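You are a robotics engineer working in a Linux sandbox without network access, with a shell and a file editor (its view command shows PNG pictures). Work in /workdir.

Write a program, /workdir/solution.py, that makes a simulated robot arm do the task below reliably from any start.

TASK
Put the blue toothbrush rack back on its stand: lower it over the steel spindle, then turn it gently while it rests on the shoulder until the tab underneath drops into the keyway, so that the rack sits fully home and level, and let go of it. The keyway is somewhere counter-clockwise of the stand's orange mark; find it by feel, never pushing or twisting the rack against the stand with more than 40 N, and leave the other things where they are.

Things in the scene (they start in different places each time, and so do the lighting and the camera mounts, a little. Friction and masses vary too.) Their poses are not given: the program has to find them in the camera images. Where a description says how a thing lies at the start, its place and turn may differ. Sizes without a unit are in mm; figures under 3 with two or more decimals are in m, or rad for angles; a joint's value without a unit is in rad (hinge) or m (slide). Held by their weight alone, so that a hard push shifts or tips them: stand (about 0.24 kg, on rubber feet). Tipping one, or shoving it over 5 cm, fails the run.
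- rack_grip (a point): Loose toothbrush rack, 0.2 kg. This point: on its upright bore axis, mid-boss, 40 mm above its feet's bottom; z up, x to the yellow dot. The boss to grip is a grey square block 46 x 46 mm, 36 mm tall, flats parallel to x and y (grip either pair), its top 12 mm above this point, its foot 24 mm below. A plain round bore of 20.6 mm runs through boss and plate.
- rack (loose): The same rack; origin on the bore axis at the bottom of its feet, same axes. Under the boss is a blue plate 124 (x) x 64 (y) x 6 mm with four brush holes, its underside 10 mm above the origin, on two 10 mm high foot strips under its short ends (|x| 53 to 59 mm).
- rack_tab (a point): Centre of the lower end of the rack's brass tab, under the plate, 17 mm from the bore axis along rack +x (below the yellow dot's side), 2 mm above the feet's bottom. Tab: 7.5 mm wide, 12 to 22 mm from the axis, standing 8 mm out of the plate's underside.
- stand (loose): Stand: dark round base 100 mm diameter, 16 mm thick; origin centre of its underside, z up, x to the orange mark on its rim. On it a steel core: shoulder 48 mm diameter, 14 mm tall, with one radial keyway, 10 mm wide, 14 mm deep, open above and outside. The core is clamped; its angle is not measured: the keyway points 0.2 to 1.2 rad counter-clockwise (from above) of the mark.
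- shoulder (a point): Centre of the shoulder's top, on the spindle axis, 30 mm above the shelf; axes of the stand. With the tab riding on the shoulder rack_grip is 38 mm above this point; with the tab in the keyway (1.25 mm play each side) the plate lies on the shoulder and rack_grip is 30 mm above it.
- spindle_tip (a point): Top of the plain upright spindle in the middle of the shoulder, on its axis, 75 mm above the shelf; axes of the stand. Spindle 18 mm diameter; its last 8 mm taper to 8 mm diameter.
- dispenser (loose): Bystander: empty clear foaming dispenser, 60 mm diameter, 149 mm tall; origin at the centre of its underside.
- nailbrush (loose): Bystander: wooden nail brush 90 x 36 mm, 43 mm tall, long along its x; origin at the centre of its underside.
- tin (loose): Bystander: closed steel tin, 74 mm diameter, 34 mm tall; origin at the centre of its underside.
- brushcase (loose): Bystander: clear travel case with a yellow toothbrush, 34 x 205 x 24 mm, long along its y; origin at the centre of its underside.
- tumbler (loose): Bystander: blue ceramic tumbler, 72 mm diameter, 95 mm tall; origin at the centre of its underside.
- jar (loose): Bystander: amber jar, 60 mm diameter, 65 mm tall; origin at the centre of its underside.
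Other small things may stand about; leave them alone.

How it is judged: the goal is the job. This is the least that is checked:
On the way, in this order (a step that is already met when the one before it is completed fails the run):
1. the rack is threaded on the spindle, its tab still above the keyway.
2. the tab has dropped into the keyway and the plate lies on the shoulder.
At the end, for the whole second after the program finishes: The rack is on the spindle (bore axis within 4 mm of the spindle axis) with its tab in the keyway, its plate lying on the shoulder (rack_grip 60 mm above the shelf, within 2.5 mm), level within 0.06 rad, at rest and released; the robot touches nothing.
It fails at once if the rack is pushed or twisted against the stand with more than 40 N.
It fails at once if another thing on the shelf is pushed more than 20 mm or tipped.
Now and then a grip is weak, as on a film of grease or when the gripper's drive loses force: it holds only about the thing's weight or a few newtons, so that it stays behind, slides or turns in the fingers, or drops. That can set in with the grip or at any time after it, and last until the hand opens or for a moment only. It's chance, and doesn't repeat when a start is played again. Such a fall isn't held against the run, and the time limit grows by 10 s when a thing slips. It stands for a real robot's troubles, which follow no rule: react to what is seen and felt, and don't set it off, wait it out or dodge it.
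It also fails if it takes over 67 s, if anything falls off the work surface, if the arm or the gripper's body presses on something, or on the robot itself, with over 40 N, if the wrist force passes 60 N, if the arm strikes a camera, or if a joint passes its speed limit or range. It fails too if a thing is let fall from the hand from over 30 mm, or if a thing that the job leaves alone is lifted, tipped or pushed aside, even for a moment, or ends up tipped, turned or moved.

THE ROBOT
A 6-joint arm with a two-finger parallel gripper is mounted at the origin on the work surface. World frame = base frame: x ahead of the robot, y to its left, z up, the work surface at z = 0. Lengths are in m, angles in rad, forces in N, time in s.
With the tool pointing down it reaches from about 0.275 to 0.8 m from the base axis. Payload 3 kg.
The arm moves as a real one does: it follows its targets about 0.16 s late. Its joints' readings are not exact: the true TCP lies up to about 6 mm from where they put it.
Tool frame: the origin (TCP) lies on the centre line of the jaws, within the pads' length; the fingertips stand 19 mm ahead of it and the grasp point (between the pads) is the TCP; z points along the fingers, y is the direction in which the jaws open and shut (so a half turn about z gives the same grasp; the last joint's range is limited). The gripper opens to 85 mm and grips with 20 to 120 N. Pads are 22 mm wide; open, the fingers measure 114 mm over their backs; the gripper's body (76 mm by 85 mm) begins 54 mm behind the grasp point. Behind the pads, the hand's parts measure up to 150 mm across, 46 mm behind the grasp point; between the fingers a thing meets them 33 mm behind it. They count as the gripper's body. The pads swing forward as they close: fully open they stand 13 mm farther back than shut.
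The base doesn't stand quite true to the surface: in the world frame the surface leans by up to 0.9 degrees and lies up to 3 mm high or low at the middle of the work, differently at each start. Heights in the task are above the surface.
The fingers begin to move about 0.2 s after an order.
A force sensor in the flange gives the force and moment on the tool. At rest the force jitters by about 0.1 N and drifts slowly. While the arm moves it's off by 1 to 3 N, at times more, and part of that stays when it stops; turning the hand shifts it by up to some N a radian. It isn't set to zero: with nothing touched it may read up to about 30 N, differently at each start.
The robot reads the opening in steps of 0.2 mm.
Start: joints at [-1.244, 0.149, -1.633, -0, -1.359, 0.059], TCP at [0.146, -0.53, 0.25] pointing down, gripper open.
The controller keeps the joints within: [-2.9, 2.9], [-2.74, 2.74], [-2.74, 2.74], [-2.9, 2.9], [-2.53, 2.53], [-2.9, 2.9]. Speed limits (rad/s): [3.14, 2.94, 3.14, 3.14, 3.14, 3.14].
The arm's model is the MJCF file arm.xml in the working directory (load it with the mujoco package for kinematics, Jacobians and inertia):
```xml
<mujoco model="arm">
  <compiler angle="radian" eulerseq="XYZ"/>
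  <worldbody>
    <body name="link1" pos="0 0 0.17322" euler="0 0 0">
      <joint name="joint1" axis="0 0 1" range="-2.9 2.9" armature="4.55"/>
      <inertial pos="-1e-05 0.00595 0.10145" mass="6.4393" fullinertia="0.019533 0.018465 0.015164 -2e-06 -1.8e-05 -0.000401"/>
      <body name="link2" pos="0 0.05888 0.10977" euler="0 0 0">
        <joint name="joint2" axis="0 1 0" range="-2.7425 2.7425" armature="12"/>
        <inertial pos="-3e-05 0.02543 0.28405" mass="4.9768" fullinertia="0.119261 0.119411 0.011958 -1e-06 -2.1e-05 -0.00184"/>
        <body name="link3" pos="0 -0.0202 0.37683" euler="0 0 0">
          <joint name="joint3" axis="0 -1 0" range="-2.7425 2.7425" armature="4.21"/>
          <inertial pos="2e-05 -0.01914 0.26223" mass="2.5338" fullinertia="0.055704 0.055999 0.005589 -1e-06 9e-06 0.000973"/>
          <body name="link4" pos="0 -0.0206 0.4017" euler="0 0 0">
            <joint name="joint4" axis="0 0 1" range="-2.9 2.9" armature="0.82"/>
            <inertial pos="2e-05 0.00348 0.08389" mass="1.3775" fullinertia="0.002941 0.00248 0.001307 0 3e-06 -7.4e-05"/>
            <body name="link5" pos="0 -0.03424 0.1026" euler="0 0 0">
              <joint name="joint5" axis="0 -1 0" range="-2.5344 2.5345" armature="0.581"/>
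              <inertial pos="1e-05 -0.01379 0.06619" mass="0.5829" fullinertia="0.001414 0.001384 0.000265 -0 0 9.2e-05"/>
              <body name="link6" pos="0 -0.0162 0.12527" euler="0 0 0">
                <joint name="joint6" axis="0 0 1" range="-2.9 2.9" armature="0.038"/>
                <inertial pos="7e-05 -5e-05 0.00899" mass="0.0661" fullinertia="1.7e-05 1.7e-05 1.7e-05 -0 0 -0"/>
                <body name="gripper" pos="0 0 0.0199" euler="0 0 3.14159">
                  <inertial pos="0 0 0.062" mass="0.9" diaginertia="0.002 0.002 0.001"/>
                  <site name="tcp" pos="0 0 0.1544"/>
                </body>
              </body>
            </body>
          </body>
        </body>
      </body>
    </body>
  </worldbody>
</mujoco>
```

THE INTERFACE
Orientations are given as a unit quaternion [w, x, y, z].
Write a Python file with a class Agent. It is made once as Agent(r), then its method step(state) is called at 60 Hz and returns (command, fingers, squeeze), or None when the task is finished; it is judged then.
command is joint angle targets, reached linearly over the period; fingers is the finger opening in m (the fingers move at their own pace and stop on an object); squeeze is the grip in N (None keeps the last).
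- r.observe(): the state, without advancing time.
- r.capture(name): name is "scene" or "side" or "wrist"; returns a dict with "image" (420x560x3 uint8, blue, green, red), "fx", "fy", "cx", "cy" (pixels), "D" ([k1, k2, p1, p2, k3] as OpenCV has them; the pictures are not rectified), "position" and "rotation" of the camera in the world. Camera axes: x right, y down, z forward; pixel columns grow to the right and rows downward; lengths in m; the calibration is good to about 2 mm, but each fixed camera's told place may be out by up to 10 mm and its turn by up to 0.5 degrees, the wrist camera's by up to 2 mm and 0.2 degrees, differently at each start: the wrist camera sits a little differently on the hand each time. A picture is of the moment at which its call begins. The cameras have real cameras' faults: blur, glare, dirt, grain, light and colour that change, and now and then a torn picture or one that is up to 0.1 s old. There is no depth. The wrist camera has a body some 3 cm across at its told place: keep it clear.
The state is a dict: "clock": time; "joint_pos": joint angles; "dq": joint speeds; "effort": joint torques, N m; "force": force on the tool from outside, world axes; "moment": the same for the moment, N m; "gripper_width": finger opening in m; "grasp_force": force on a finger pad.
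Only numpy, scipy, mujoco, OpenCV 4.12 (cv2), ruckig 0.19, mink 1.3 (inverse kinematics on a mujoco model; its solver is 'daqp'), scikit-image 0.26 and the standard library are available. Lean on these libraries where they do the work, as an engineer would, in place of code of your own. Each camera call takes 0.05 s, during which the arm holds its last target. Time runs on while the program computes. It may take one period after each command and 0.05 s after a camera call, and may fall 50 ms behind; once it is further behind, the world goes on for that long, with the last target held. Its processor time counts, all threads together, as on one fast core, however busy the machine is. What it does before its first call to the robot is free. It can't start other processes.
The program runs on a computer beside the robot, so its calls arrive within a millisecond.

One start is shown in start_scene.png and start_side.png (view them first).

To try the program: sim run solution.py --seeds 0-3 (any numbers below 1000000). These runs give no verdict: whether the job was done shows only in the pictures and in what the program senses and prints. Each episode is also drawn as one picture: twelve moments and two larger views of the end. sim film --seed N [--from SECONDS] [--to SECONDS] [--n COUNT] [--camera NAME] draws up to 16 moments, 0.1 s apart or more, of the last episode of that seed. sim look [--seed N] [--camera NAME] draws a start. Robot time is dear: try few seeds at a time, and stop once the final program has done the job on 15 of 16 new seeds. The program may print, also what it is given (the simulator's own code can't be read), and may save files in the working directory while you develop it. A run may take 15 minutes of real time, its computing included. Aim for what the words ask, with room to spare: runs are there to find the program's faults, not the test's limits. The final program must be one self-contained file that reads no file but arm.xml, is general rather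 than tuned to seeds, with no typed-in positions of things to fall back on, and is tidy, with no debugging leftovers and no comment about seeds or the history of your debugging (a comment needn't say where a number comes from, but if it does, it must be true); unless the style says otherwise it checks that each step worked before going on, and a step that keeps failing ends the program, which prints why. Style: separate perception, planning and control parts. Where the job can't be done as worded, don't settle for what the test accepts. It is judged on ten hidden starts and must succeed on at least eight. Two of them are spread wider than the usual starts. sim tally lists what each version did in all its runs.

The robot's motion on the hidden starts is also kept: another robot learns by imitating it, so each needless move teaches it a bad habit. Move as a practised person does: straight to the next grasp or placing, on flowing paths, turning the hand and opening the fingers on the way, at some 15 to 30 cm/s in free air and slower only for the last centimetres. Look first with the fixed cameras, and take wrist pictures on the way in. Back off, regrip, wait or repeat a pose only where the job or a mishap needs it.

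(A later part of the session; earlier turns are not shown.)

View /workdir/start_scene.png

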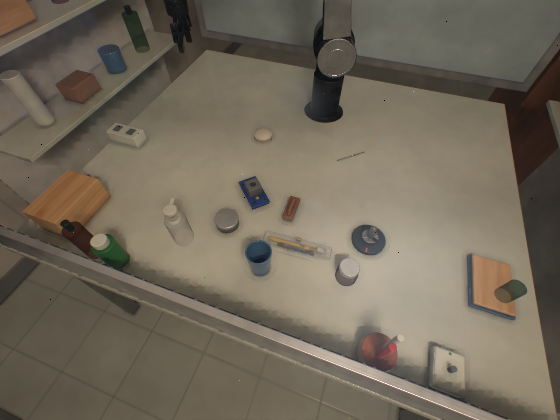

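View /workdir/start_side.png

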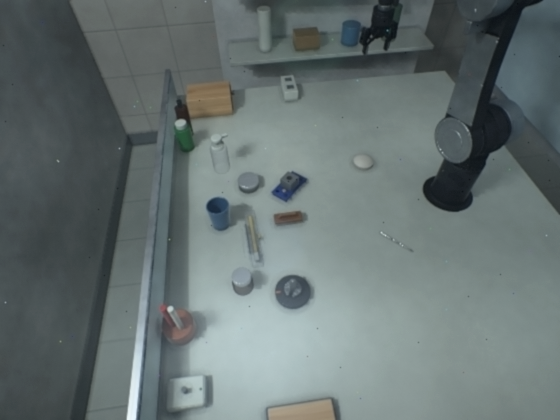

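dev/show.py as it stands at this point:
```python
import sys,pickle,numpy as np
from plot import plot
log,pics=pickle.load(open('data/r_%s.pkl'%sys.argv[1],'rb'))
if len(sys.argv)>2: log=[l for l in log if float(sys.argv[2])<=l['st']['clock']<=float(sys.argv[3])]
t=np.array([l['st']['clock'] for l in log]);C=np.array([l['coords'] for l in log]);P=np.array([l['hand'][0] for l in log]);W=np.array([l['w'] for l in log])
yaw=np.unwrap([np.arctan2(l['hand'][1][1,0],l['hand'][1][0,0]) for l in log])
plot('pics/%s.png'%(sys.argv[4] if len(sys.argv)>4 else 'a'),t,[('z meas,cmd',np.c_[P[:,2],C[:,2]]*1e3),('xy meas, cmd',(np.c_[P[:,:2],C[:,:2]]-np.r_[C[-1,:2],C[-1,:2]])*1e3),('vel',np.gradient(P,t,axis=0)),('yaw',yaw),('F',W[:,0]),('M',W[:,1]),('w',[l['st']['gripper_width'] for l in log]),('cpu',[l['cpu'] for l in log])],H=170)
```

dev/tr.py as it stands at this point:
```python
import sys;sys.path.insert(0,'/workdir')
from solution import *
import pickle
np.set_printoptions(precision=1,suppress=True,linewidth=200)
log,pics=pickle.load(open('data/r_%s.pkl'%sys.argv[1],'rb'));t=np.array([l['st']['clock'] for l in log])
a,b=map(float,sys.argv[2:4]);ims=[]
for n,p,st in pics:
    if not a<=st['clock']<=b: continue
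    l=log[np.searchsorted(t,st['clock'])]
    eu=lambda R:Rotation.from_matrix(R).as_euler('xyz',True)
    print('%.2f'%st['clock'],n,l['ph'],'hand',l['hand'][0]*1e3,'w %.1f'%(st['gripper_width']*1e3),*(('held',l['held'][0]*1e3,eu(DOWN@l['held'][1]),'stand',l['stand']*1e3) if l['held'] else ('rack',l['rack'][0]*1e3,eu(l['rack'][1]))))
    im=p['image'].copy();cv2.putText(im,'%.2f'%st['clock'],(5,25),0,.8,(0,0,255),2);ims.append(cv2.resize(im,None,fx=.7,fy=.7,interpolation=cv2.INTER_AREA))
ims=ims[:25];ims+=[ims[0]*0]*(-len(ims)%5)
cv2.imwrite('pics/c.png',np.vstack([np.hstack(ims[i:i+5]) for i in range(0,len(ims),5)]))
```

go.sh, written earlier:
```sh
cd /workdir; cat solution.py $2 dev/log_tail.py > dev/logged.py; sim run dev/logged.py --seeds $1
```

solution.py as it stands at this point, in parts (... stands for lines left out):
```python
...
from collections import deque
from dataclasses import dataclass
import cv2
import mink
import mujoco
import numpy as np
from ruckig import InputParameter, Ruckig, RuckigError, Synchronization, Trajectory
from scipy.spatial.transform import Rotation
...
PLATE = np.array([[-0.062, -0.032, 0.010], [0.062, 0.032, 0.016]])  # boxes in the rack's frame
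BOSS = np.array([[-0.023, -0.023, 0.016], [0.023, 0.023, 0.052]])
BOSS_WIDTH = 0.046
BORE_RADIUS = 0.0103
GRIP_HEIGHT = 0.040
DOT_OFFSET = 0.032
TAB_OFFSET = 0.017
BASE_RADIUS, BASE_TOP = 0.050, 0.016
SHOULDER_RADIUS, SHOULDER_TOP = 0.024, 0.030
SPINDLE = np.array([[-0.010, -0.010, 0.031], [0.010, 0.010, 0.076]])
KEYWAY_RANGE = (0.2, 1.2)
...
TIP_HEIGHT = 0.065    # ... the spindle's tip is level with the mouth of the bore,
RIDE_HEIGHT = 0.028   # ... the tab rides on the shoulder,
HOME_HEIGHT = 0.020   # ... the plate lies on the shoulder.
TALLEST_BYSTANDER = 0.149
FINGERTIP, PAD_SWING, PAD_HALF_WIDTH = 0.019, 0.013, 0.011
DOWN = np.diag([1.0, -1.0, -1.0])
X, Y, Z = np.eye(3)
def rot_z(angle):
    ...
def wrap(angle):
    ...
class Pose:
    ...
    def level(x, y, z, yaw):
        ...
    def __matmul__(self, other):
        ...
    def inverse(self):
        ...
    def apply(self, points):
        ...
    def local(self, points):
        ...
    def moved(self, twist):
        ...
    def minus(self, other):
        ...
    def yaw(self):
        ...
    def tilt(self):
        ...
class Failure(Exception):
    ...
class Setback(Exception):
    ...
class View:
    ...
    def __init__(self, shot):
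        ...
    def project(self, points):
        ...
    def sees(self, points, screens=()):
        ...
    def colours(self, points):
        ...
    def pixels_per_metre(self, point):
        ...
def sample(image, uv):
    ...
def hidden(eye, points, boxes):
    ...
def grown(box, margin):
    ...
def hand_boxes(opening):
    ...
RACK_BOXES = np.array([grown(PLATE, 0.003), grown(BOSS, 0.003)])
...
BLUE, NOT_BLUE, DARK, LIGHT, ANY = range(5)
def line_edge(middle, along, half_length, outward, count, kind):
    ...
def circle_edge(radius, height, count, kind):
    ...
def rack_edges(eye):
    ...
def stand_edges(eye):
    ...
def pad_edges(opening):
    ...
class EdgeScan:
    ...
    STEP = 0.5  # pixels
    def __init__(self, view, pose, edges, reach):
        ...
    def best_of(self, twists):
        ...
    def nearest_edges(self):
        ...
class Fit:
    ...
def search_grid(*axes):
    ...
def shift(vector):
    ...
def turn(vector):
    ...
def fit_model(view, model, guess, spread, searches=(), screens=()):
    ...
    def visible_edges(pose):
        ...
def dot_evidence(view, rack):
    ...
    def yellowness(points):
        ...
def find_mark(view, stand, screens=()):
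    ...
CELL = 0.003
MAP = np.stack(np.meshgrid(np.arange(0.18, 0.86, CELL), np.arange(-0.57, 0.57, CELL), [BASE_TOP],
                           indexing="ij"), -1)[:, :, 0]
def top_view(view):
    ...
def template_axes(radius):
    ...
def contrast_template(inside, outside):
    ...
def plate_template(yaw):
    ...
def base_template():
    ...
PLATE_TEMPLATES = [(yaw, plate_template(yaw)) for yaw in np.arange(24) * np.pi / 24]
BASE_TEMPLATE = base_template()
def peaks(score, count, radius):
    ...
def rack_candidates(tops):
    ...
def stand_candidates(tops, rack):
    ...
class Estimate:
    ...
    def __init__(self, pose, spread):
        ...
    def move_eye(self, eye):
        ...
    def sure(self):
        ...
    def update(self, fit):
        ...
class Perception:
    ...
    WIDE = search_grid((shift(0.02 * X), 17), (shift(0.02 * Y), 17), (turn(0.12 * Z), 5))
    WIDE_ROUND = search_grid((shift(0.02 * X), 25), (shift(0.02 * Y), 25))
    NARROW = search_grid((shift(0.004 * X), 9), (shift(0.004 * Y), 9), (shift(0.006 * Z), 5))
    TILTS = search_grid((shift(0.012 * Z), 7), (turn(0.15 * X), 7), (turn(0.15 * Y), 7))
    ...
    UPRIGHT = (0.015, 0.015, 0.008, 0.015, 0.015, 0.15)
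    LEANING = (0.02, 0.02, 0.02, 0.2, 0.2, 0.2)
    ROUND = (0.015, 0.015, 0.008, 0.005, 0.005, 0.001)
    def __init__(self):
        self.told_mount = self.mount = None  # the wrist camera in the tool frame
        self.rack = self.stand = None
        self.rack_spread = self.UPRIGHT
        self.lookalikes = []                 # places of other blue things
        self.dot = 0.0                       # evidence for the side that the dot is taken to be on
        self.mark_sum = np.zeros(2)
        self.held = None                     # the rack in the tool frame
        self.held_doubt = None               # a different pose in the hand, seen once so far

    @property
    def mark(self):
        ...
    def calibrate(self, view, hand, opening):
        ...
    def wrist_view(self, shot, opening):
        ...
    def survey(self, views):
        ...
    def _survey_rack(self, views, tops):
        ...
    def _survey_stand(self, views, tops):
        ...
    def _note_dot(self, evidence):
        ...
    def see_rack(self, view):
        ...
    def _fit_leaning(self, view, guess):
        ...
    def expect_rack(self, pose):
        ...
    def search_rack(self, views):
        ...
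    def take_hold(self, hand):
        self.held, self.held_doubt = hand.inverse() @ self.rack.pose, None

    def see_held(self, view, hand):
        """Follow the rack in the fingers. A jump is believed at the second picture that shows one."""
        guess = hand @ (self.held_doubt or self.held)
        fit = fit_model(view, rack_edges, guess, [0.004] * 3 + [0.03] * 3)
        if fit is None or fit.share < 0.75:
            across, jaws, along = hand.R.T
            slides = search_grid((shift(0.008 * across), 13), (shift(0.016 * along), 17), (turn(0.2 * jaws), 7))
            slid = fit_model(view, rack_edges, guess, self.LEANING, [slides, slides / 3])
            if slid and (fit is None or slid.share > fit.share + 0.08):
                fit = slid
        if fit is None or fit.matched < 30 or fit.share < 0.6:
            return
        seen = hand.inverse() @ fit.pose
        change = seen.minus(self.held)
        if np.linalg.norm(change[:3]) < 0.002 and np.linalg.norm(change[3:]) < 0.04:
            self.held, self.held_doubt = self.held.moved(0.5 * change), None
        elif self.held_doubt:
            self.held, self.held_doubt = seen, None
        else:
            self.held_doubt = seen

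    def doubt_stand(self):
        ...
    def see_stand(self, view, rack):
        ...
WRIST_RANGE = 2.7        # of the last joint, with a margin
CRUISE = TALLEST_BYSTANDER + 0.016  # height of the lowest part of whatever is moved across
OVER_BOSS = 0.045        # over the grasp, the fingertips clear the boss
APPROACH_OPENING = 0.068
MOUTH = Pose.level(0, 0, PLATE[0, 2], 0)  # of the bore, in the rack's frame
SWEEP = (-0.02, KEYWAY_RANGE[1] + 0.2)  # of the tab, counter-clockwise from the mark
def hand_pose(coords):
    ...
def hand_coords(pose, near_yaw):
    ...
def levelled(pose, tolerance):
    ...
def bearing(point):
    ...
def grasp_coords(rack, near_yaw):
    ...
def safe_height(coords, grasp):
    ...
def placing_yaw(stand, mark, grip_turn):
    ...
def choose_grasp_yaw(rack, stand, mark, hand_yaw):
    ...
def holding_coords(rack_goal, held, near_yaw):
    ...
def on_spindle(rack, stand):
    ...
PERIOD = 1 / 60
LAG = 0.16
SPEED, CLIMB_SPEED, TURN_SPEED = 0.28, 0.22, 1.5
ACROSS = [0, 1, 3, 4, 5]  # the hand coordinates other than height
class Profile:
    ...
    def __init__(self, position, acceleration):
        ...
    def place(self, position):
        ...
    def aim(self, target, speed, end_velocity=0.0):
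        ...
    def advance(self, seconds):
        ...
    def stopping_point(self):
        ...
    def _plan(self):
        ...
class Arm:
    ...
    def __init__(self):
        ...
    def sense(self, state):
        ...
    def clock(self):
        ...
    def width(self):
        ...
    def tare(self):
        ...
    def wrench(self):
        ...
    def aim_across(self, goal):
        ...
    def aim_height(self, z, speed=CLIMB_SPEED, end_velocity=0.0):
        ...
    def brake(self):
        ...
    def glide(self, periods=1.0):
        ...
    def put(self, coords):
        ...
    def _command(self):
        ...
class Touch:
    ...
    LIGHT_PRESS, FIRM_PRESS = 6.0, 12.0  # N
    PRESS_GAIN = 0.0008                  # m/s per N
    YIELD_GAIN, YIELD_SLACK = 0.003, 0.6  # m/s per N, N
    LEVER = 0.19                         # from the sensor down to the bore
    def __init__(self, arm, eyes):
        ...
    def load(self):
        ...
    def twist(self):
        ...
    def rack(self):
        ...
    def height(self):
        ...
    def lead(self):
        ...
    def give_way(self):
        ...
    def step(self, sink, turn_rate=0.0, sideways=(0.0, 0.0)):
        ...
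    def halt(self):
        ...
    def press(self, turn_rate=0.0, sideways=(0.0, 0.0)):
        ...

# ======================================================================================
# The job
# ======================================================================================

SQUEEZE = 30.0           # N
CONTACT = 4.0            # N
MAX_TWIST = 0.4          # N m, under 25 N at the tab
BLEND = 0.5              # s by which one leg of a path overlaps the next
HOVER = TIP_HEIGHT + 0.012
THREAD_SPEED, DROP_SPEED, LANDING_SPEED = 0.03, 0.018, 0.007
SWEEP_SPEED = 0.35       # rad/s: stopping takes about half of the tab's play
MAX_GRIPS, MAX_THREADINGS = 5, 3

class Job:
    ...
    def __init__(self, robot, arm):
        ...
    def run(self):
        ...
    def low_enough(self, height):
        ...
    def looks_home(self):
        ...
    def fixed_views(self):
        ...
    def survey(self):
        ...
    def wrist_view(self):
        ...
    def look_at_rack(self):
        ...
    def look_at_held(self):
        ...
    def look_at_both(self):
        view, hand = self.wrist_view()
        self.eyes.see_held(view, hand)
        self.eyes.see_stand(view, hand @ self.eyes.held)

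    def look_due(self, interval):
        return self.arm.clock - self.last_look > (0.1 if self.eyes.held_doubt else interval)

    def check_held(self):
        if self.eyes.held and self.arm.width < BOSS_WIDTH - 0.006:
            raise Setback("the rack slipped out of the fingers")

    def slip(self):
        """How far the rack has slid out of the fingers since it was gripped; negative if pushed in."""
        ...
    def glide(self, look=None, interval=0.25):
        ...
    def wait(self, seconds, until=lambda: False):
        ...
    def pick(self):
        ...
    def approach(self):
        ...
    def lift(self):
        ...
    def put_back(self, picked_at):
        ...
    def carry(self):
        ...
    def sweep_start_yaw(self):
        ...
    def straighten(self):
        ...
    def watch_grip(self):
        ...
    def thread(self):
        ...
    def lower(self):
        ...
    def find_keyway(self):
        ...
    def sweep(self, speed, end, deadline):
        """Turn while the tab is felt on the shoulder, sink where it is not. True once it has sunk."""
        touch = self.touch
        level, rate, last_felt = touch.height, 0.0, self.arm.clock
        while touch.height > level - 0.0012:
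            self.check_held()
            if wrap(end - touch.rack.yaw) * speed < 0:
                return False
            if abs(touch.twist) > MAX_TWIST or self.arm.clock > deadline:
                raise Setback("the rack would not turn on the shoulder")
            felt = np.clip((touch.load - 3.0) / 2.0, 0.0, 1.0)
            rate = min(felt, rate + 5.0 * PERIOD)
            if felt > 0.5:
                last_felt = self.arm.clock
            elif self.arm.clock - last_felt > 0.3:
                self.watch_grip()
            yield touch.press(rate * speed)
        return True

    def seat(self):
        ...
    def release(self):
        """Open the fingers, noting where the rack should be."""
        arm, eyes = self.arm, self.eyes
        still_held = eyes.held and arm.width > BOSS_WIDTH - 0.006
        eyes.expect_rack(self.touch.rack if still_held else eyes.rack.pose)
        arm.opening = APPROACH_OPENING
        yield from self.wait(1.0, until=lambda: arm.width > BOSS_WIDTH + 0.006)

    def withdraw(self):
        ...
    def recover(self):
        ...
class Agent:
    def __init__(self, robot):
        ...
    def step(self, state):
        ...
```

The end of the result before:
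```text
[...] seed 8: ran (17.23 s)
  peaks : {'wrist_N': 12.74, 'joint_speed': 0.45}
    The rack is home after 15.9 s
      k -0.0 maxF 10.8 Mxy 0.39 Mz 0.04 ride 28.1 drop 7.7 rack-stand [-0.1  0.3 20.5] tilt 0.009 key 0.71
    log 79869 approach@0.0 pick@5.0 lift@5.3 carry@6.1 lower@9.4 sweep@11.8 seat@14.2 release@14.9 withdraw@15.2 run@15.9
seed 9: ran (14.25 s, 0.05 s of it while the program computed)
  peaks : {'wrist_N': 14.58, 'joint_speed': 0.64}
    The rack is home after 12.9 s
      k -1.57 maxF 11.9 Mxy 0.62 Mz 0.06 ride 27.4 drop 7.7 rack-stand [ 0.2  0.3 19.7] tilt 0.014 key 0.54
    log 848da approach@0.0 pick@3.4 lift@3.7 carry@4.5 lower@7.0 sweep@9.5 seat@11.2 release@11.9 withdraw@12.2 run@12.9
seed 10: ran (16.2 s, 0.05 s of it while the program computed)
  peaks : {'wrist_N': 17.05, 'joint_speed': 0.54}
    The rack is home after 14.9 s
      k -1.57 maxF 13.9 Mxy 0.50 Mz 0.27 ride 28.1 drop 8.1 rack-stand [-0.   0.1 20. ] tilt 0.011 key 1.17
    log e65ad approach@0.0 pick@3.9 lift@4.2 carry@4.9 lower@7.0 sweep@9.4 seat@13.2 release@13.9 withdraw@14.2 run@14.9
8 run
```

```bash
cd /workdir; python dev/show.py e65ad 9 15 a;  python dev/show.py 79869 0 16 b
```

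View /workdir/pics/a.png

View /workdir/pics/b.png

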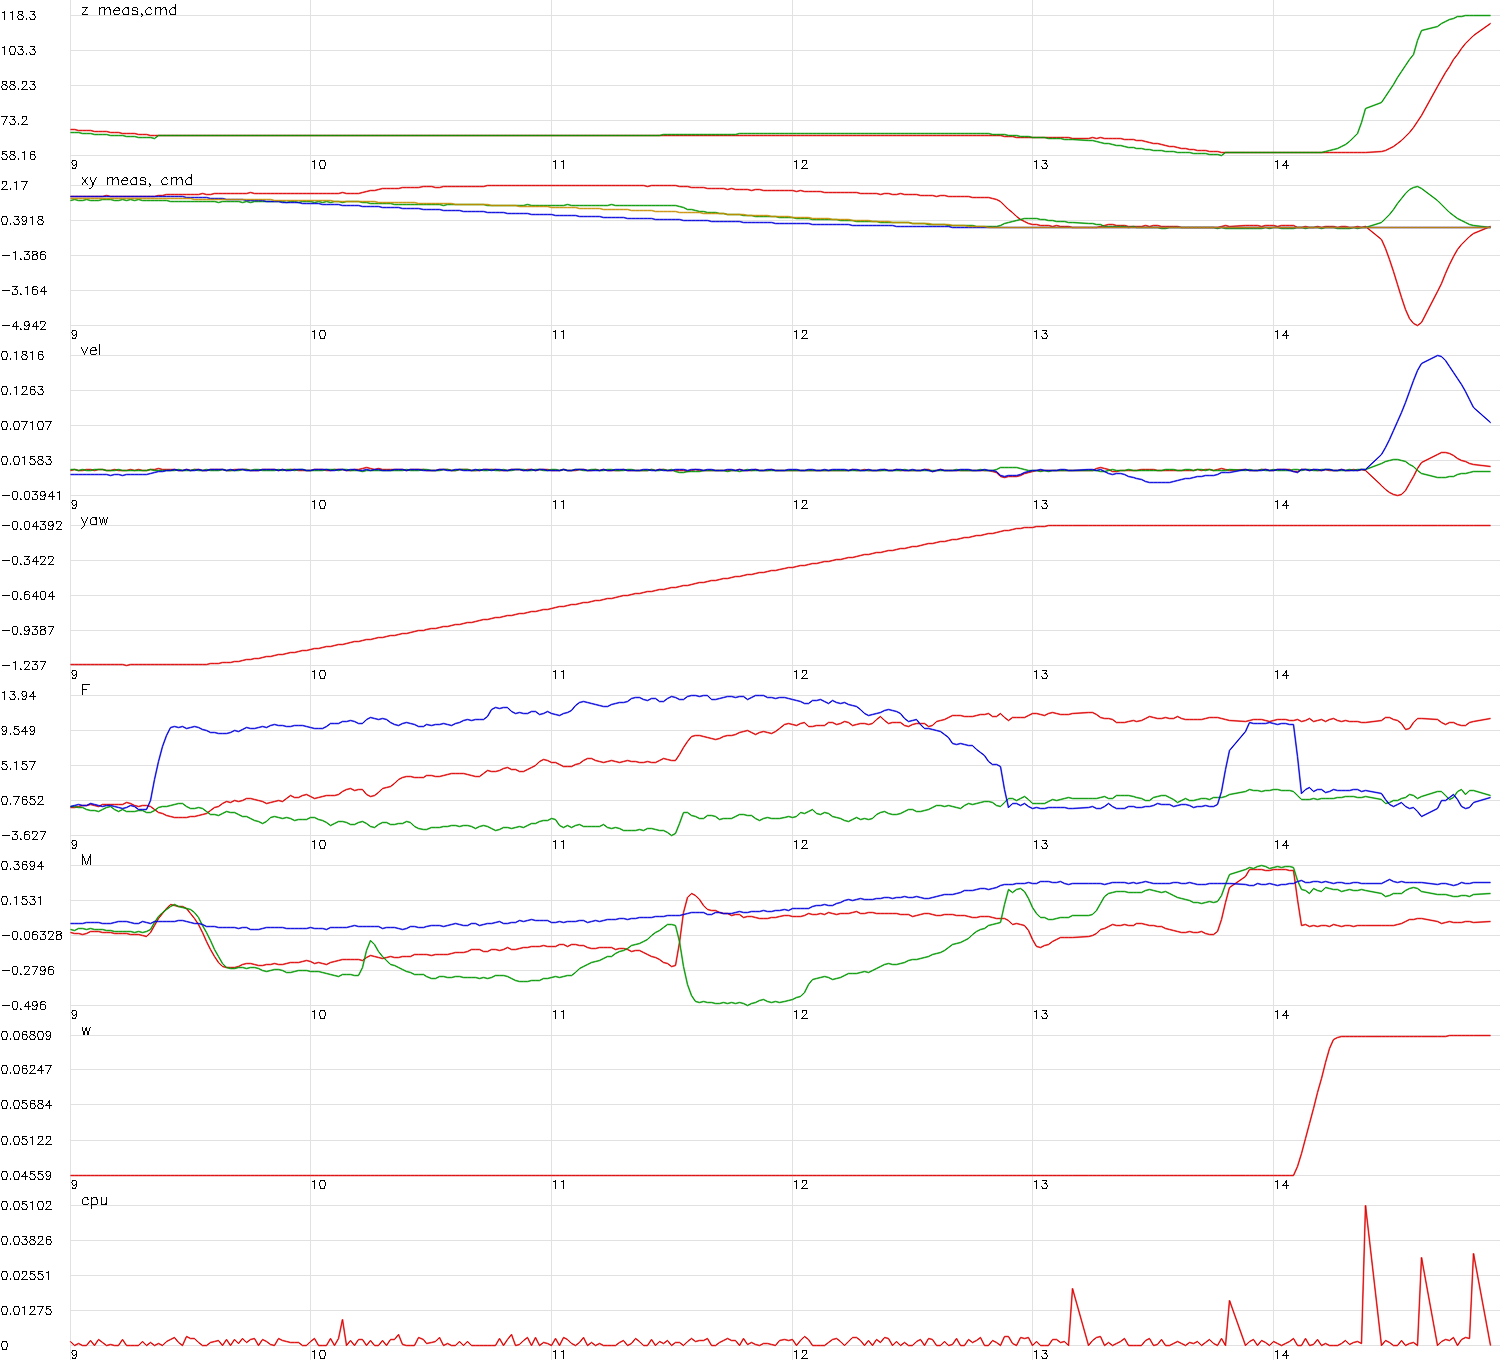

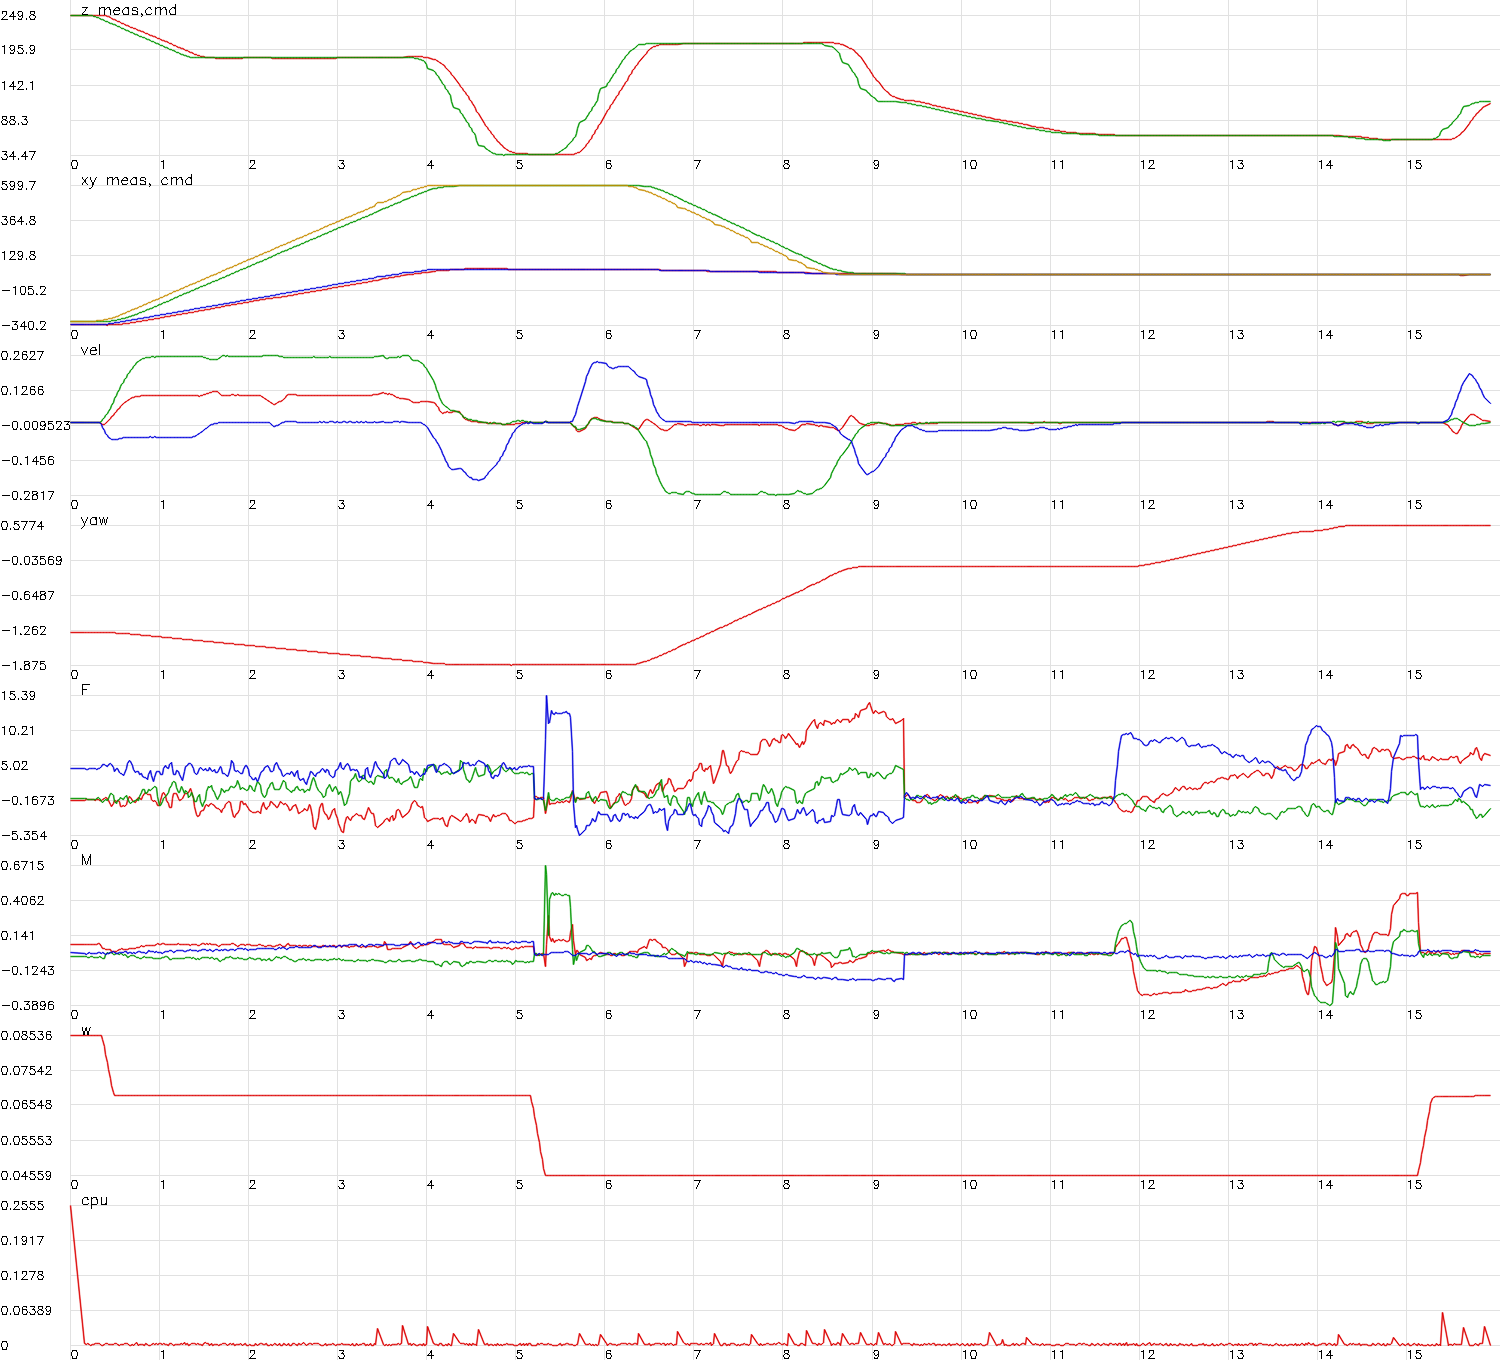

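```bash
cd /workdir; python - <<'E'
s=open('solution.py').read()
def rep(a,b):
    global s
    assert s.count(a)==1,(s.count(a),a)
    s=s.replace(a,b)
rep("MAX_TWIST = 0.4          # N m, under 25 N at the tab","MAX_TWIST = 0.3          # N m, under 20 N at the tab")
rep("""        while touch.height > level - 0.0012:
            self.check_held()
""","""        twists = deque(maxlen=40)  # only recent ones are compared, as the reading drifts with the turn
        while touch.height > level - 0.0012:
            self.check_held()
            twists.append(touch.twist)
""")
rep("if abs(touch.twist) > MAX_TWIST or","if abs(twists[-1] - twists[0]) > MAX_TWIST or")
rep("""seen once so far
""","""seen once so far
        self.held_misses = 0                 # pictures in a row that did not show it there
""")
rep("""        self.held, self.held_doubt = hand.inverse() @ self.rack.pose, None
""","""        self.held, self.held_doubt, self.held_misses = hand.inverse() @ self.rack.pose, None, 0
""")
rep("""fit.share < 0.6:
            return
        seen = hand.inverse() @ fit.pose
""","""fit.share < 0.6:
            self.held_misses += 1
            return
        seen, self.held_misses = hand.inverse() @ fit.pose, 0
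""")
rep("""        if self.eyes.held and self.arm.width < BOSS_WIDTH - 0.006:
            raise""","""        if self.eyes.held and not self.holding():
            raise""")
rep("""    def check_held(self):""","""    def holding(self):
        slack = self.arm.state["grasp_force"] < 0.2 * SQUEEZE
        return self.arm.width > BOSS_WIDTH - 0.006 and not (slack and self.eyes.held_misses >= 2)

    def check_held(self):""")
rep("""        still_held = eyes.held and arm.width > BOSS_WIDTH - 0.006
        eyes.expect_rack(self.touch.rack if still_held else eyes.rack.pose)""","""        eyes.expect_rack(self.touch.rack if eyes.held and self.holding() else eyes.rack.pose)""")
open('solution.py','w').write(s)
E
cat > dev/inj.py <<'E'


_Plain = Agent
class Agent(_Plain):
    t0 = None; done = False
    def step(s, st):
        c = super().step(st)
        if c is None or s.done: return c
        g = s.commands; names = []
        while g is not None and hasattr(g, 'gi_code'): names.append(g.gi_code.co_name); g = g.gi_yieldfrom
        phase, delay, opening, dur = FAULT
        if s.t0 is None and phase in names: s.t0 = st['clock'] + delay
        if s.t0 is not None and st['clock'] > s.t0:
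            if c[1] > 0.06 or st['clock'] > s.t0 + dur: s.done = True; return c
            return c[0], opening, c[2]
        return c
E
inj(){ (echo; echo "FAULT=$1"; cat dev/inj.py) > dev/inj_now.py; echo "== $1"; bash dev/go.sh $2 dev/inj_now.py; }
inj "('lift',-0.1,0.048,0.8)" 6; inj "('carry',0.7,0.05,0.3)" 7-8;  inj "('lower',0.1,0.05,0.3)" 9; inj "('sweep',0.3,0.0468,9)" 10
```

```text
== ('lift',-0.1,0.048,0.8)
seed 6: ran (16.88 s)
  peaks : {'wrist_N': 14.3, 'joint_speed': 0.46}
    At 5.5 s the rack slipped out of the fingers
    The rack is home after 15.6 s
      k -1.57 maxF 8.3 Mxy 0.49 Mz 0.05 ride 28.2 drop 7.6 rack-stand [-0.   0.5 20.5] tilt 0.014 key 0.21
    log dc611 approach@0.0 pick@4.1 lift@4.5 put_back@5.0 release@5.5 recover@6.0 approach@6.2 pick@7.2 lift@7.6 carry@8.3 lower@10.4 sweep@12.8 seat@13.9 release@14.6 withdraw@14.8 run@15.6
1 run
== ('carry',0.7,0.05,0.3)
seed 7: stopped at 47.27 s: the program stopped with an error, or used up its computing time (47.27 s)
  peaks : {'wrist_N': 15.02, 'joint_speed': 0.29}
    Traceback (most recent call last):
      File "/workdir/dev/logged.py", line 1376, in step
        pickle.dump((s.log, s.pics), open('data/r_%s.pkl' % n, 'wb'))
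        ~~~~~~~~~~~^^^^^^^^^^^^^^^^^^^^^^^^^^^^^^^^^^^^^^^^^^^^^^^^^^
    OSError: [Errno 27] File too large
    At 5.9 s the rack slipped out of the fingers
    At 16.2 s the wrist camera did not show the rack on its feet
    At 26.2 s the wrist camera did not show the rack on its feet
    At 36.2 s the wrist camera did not show the rack on its feet
    At 46.2 s the wrist camera did not show the rack on its feet
    Stopped at 47.2 s: the rack was not home after 5 tries
seed 8: stopped at 48.07 s: the program stopped with an error, or used up its computing time (48.07 s)
  peaks : {'wrist_N': 12.74, 'joint_speed': 0.41}
    Traceback (most recent call last):
      File "/workdir/dev/logged.py", line 1376, in step
        pickle.dump((s.log, s.pics), open('data/r_%s.pkl' % n, 'wb'))
        ~~~~~~~~~~~^^^^^^^^^^^^^^^^^^^^^^^^^^^^^^^^^^^^^^^^^^^^^^^^^^
    OSError: [Errno 27] File too large
    At 7.4 s the rack slipped out of the fingers
    At 17.0 s the wrist camera did not show the rack on its feet
    At 27.0 s the wrist camera did not show the rack on its feet
    At 37.0 s the wrist camera did not show the rack on its feet
    At 47.0 s the wrist camera did not show the rack on its feet
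    Stopped at 48.0 s: the rack was not home after 5 tries
2 run
== ('lower',0.1,0.05,0.3)
seed 9: ran (16.25 s, 0.05 s of it while the program computed)
  peaks : {'wrist_N': 14.58, 'joint_speed': 0.64}
    At 7.7 s the rack slipped out of the fingers
    The rack is home after 14.9 s
      k -1.57 maxF 9.9 Mxy 0.73 Mz 0.04 ride 27.5 drop 7.7 rack-stand [ 0.8 -0.9 19.7] tilt 0.014 key 0.59
    log 848da approach@0.0 pick@3.4 lift@3.7 carry@4.5 lower@7.0 release@7.7 recover@8.2 approach@8.4 pick@9.0 straighten@9.3 lower@10.3 sweep@11.1 seat@13.2 release@13.9 withdraw@14.2 run@14.9
1 run
== ('sweep',0.3,0.0468,9)
seed 10: ran (17.78 s)
  peaks : {'wrist_N': 16.92, 'joint_speed': 0.54}
    At 15.2 s the rack slid in the fingers on the stand
    The rack is home after 16.5 s
      k -1.57 maxF 10.5 Mxy 0.70 Mz 0.28 ride 28.1 drop 8.2 rack-stand [ 1.1 -1.1 19.9] tilt 0.011 key 1.18
    log e65ad approach@0.0 pick@3.8 lift@4.2 carry@4.9 lower@6.9 sweep@9.3 seat@10.4 sweep@10.5 seat@13.6 release@15.2 recover@15.5 withdraw@15.7 run@16.5
1 run
```

```bash
cd /workdir; sim film --seed 7 --from 5.3 --to 9 --n 12 --camera side; sim film --seed 8 --from 7 --to 11 --n 12 --camera wrist; sim film --seed 7 --from 5.3 --to 11 --n 12 --camera wrist; python dev/tr.py e65ad 9 17
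```

```text
picture: /workdir/pics/part_0_7.png
picture: /workdir/pics/part_1_8.png
picture: /workdir/pics/part_2_7.png
10.17 wrist sweep hand [ 469.8 -229.5   66.1] w 46.8 held [ 2.1  0.4 40.7] [-1.1  0.5 90. ] stand [ 470.  -231.    -2.3]
10.45 wrist seat hand [ 469.8 -229.6   65.3] w 46.8 held [ 3.  -1.3 40.1] [-1.7 -2.  89.7] stand [ 470.  -231.    -2.3]
13.63 wrist seat hand [ 468.6 -232.    63.9] w 46.8 held [ 3.  -1.3 40.1] [-1.7 -2.  89.7] stand [ 470.  -231.    -2.3]
13.75 wrist seat hand [ 468.4 -232.    63.6] w 46.8 held [ 2.5 -0.4 46.1] [ 0.3 -0.5 88.3] stand [ 470.  -231.    -2.3]
14.15 wrist seat hand [ 469.  -232.3   61.3] w 46.8 held [ 2.5 -0.4 46.1] [ 0.3 -0.5 88.3] stand [ 470.  -231.    -2.3]
14.27 wrist seat hand [ 469.2 -232.4   60.7] w 46.8 held [ 1.9 -0.4 43.1] [ 0.2 -0.5 88.4] stand [ 470.  -231.    -2.3]
14.67 wrist seat hand [ 469.7 -232.6   58.9] w 46.8 held [ 1.7 -0.5 42.3] [ 0.2 -0.5 88.5] stand [ 470.  -231.    -2.3]
15.07 wrist seat hand [ 469.1 -232.5   56.1] w 46.8 held [ 1.7 -0.5 42.3] [ 0.2 -0.5 88.5] stand [ 470.  -231.    -2.3]
15.18 wrist release hand [ 469.1 -232.4   55.3] w 46.8 rack [ 471.1 -232.2   17.6] [ 0.2 -0.4 87.8]
15.58 wrist recover hand [ 469.  -232.4   54.5] w 66.9 rack [ 471.  -232.2   17.5] [ 0.2 -0.5 87.8]
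15.65 wrist recover hand [ 469.  -232.4   54.5] w 67.9 rack [ 471.  -232.2   17.5] [ 0.3 -0.5 87.8]
15.93 wrist withdraw hand [ 469.  -232.4   54.5] w 67.9 rack [ 471.  -232.2   17.6] [ 0.3 -0.5 87.8]
16.17 wrist withdraw hand [ 464.1 -230.3   68.2] w 67.9 rack [ 471.1 -232.2   17.5] [ 0.3 -0.5 87.8]
16.38 wrist withdraw hand [ 468.2 -232.1  104.8] w 68.1 rack [ 471.1 -232.1   17.6] [ 0.3 -0.5 87.8]
```

View /workdir/pics/part_0_7.png

View /workdir/pics/part_1_8.png

View /workdir/pics/part_2_7.png

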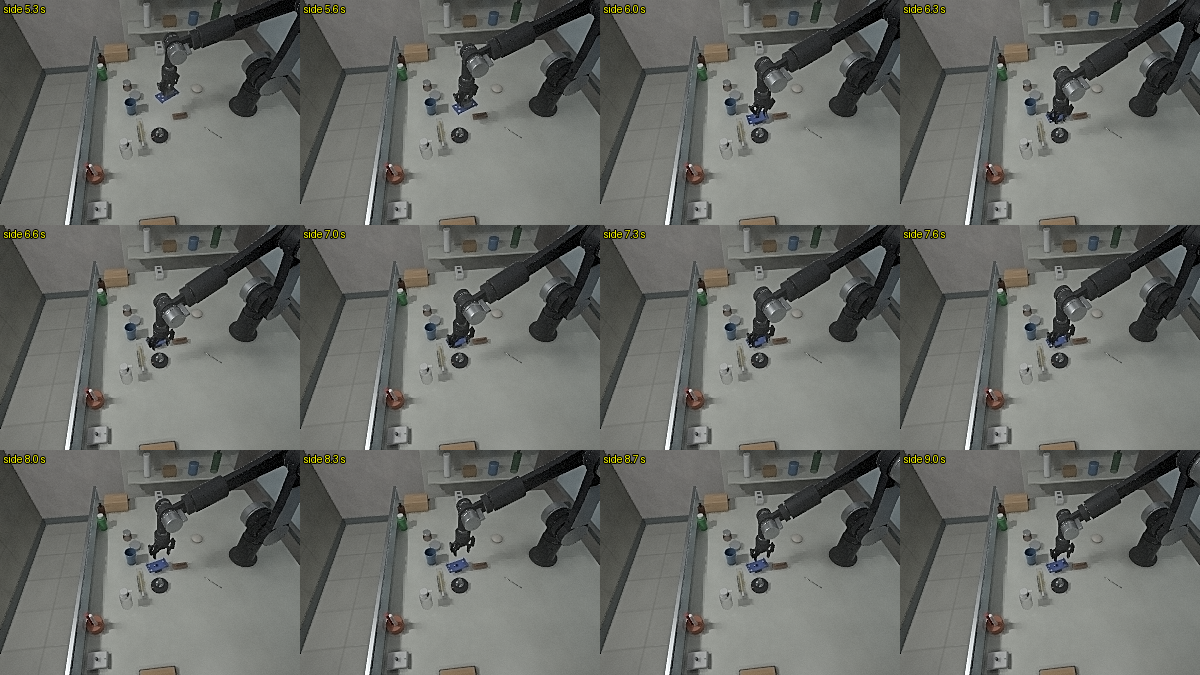

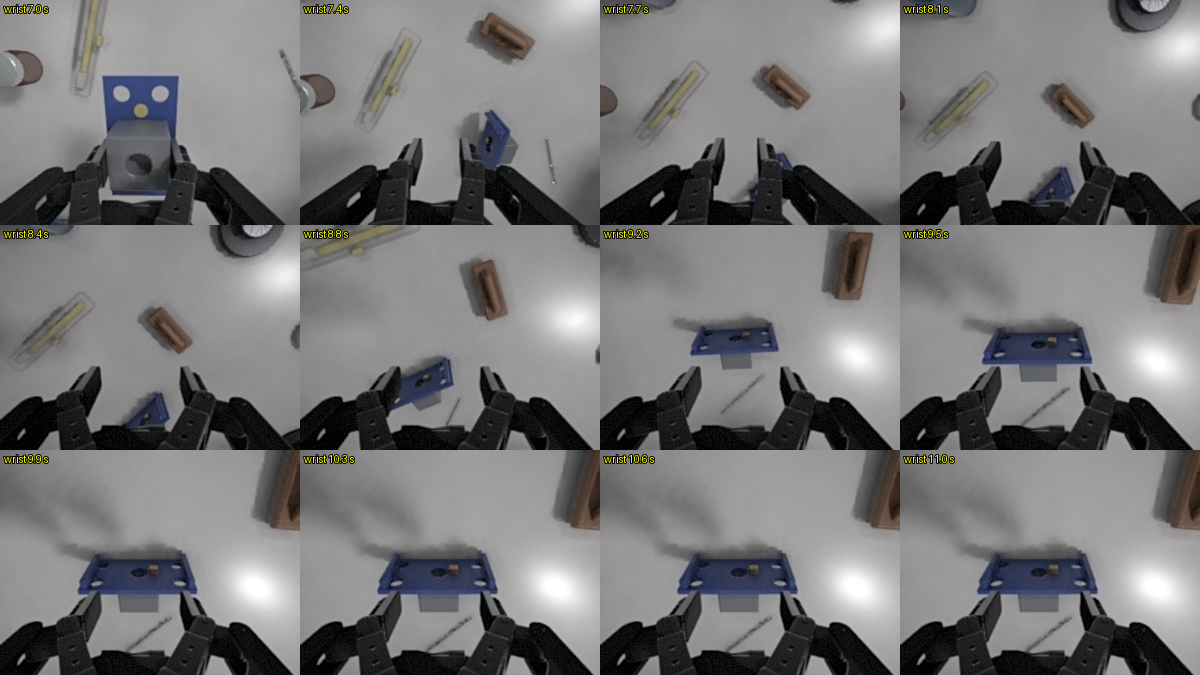

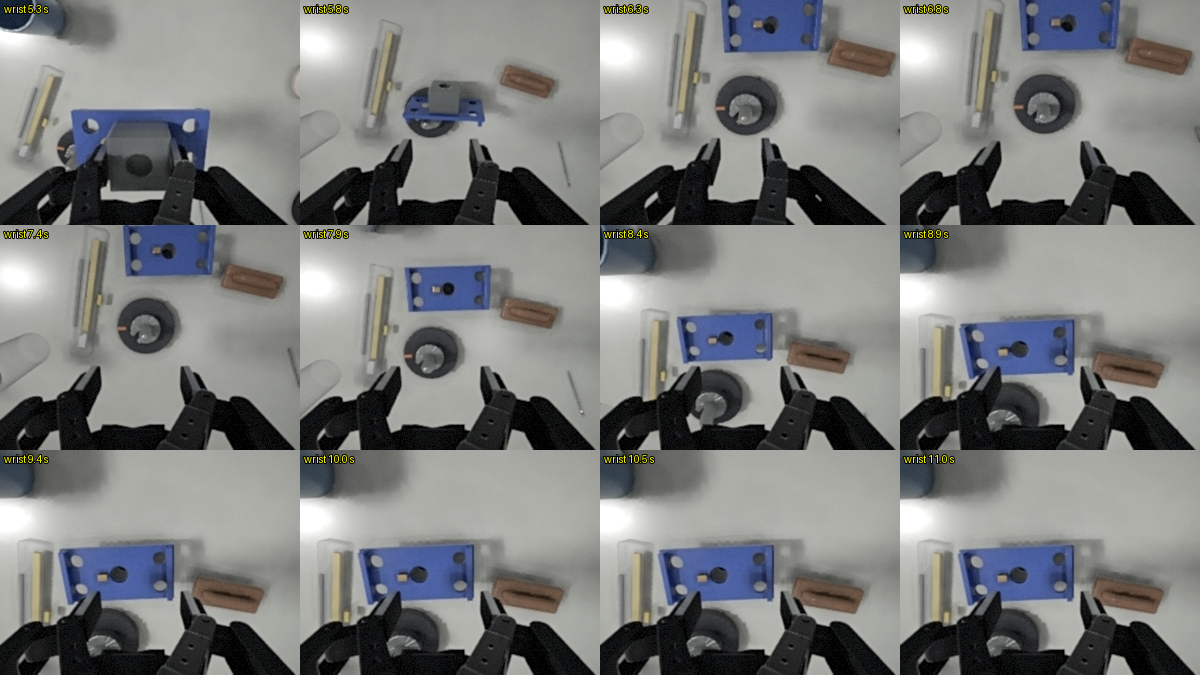

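```bash
cd /workdir; sed -i "s/pickle.dump((s.log, s.pics)/pickle.dump((s.log, s.pics[:75])/" dev/log_tail.py; rm -f data/old/* data/r_c5ef4.pkl data/r_79869.pkl; bash dev/go.sh 11-22
```

```text
seed 11: ran (16.75 s)
  peaks : {'wrist_N': 13.5, 'joint_speed': 0.28}
    The rack is home after 15.4 s
      k -1.57 maxF 11.8 Mxy 0.48 Mz 0.07 ride 28.0 drop 8.0 rack-stand [-0.   0.2 20. ] tilt 0.004 key 0.74
    log 59da2 approach@0.0 pick@4.6 lift@5.0 carry@5.7 lower@8.7 sweep@11.1 seat@13.7 release@14.4 withdraw@14.7 run@15.4
seed 12: ran (18.57 s)
  peaks : {'wrist_N': 14.16, 'joint_speed': 0.43}
    At 4.0 s the rack slipped out of the fingers
    The rack is home after 17.3 s
      k -1.57 maxF 13.3 Mxy 0.55 Mz 0.11 ride 28.0 drop 8.2 rack-stand [ 0.3 -0.  19.8] tilt 0.016 key 1.02
    log d5c68 approach@0.0 pick@3.0 lift@3.4 release@4.0 recover@4.5 approach@4.7 pick@5.8 lift@6.1 carry@6.8 lower@9.6 sweep@12.0 seat@15.4 release@16.2 withdraw@16.5 run@17.3
seed 13: ran (16.58 s)
  peaks : {'wrist_N': 17.27, 'joint_speed': 0.33}
    The rack is home after 15.3 s
      k -1.57 maxF 8.8 Mxy 0.33 Mz 0.38 ride 24.9 drop 8.1 rack-stand [ 0.7 -1.4 16.9] tilt 0.011 key 1.15
    log b36ab approach@0.0 pick@3.2 lift@3.6 carry@4.3 lower@7.0 sweep@9.8 seat@13.5 release@14.2 withdraw@14.5 run@15.3
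seed 14: ran (14.13 s)
  peaks : {'wrist_N': 14.96, 'joint_speed': 0.66}
    The rack is home after 12.8 s
      k -1.57 maxF 10.7 Mxy 0.35 Mz 0.11 ride 29.2 drop 8.3 rack-stand [ 0.   0.1 20.9] tilt 0.009 key 0.73
    log 5ba26 approach@0.0 pick@2.7 lift@3.1 carry@3.8 lower@6.3 sweep@8.5 seat@11.0 release@11.8 withdraw@12.1 run@12.8
seed 15: ran (18.68 s)
  peaks : {'wrist_N': 11.55, 'joint_speed': 0.36}
    The rack is home after 17.4 s
      k -1.57 maxF 12.4 Mxy 0.52 Mz 0.07 ride 28.7 drop 8.1 rack-stand [-0.4  0.5 20.6] tilt 0.016 key 1.14
    log df806 approach@0.0 pick@4.8 lift@5.2 carry@5.9 lower@9.5 sweep@11.8 seat@15.7 release@16.4 withdraw@16.6 run@17.4
seed 16: ran (14.37 s)
  peaks : {'wrist_N': 19.16, 'joint_speed': 0.27}
    The rack is home after 13.1 s
      k -1.57 maxF 10.6 Mxy 0.51 Mz 0.09 ride 28.9 drop 7.5 rack-stand [-0.3 -0.3 21.3] tilt 0.012 key 0.93
    log 1ff5d approach@0.0 pick@2.7 lift@3.0 carry@3.7 lower@5.9 sweep@8.2 seat@11.3 release@12.0 withdraw@12.3 run@13.1
seed 17: ran (13.98 s)
  peaks : {'wrist_N': 14.05, 'joint_speed': 0.25}
    The rack is home after 12.7 s
      k -1.57 maxF 8.1 Mxy 0.29 Mz 0.07 ride 27.7 drop 8.1 rack-stand [-0.2 -0.1 19.6] tilt 0.008 key 0.12
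    log 08dca approach@0.0 pick@4.2 lift@4.5 carry@5.2 lower@7.7 sweep@10.1 seat@11.0 release@11.7 withdraw@11.9 run@12.7
seed 18: ran (13.48 s)
  peaks : {'wrist_N': 14.94, 'joint_speed': 0.2}
    The rack is home after 12.2 s
      k 1.57 maxF 9.3 Mxy 0.40 Mz 0.07 ride 28.3 drop 8.2 rack-stand [ 0.3 -0.1 20.1] tilt 0.007 key 0.31
    log 7dcd5 approach@0.0 pick@2.6 lift@3.0 carry@3.7 lower@6.7 sweep@9.1 seat@10.4 release@11.2 withdraw@11.4 run@12.2
seed 19: ran (19.08 s)
  peaks : {'wrist_N': 14.25, 'joint_speed': 0.43}
    At 3.9 s the rack slipped out of the fingers
    The rack is home after 17.8 s
      k 1.57 maxF 12.0 Mxy 0.43 Mz 0.14 ride 28.3 drop 8.0 rack-stand [-0.1  0.5 20.3] tilt 0.009 key 1.10
    log 46c4a approach@0.0 pick@3.0 lift@3.4 put_back@3.9 release@3.9 recover@4.5 approach@4.7 pick@5.7 lift@6.0 carry@6.8 lower@10.0 sweep@12.4 seat@16.1 release@16.8 withdraw@17.0 run@17.8
seed 20: ran (15.03 s, 0.05 s of it while the program computed)
  peaks : {'wrist_N': 17.53, 'joint_speed': 0.55}
    The rack is home after 13.7 s
      k -0.0 maxF 10.3 Mxy 0.46 Mz 0.17 ride 29.7 drop 7.8 rack-stand [ 0.   0.3 22. ] tilt 0.012 key 0.53
    log b2684 approach@0.0 pick@3.7 lift@4.0 carry@4.8 lower@7.8 sweep@9.9 seat@11.9 release@12.7 withdraw@12.9 run@13.7
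seed 21: ran (16.0 s)
  peaks : {'wrist_N': 13.47, 'joint_speed': 0.25}
    The rack is home after 14.7 s
      k -1.57 maxF 11.3 Mxy 0.38 Mz 0.04 ride 27.7 drop 7.6 rack-stand [-0.4 -0.5 20.1] tilt 0.021 key 0.83
    log e96e5 approach@0.0 pick@4.6 lift@5.0 carry@5.7 lower@7.9 sweep@10.3 seat@12.9 release@13.7 withdraw@13.9 run@14.7
seed 22: ran (14.95 s)
  peaks : {'wrist_N': 15.03, 'joint_speed': 0.43}
    The rack is home after 13.7 s
      k -1.57 maxF 9.1 Mxy 0.60 Mz 0.05 ride 27.5 drop 7.6 rack-stand [ 0.5  0.2 19.9] tilt 0.012 key 0.68
    log 9d529 approach@0.0 pick@3.6 lift@4.0 carry@4.8 lower@7.0 sweep@9.5 seat@11.8 release@12.6 withdraw@12.9 run@13.7
12 run
```

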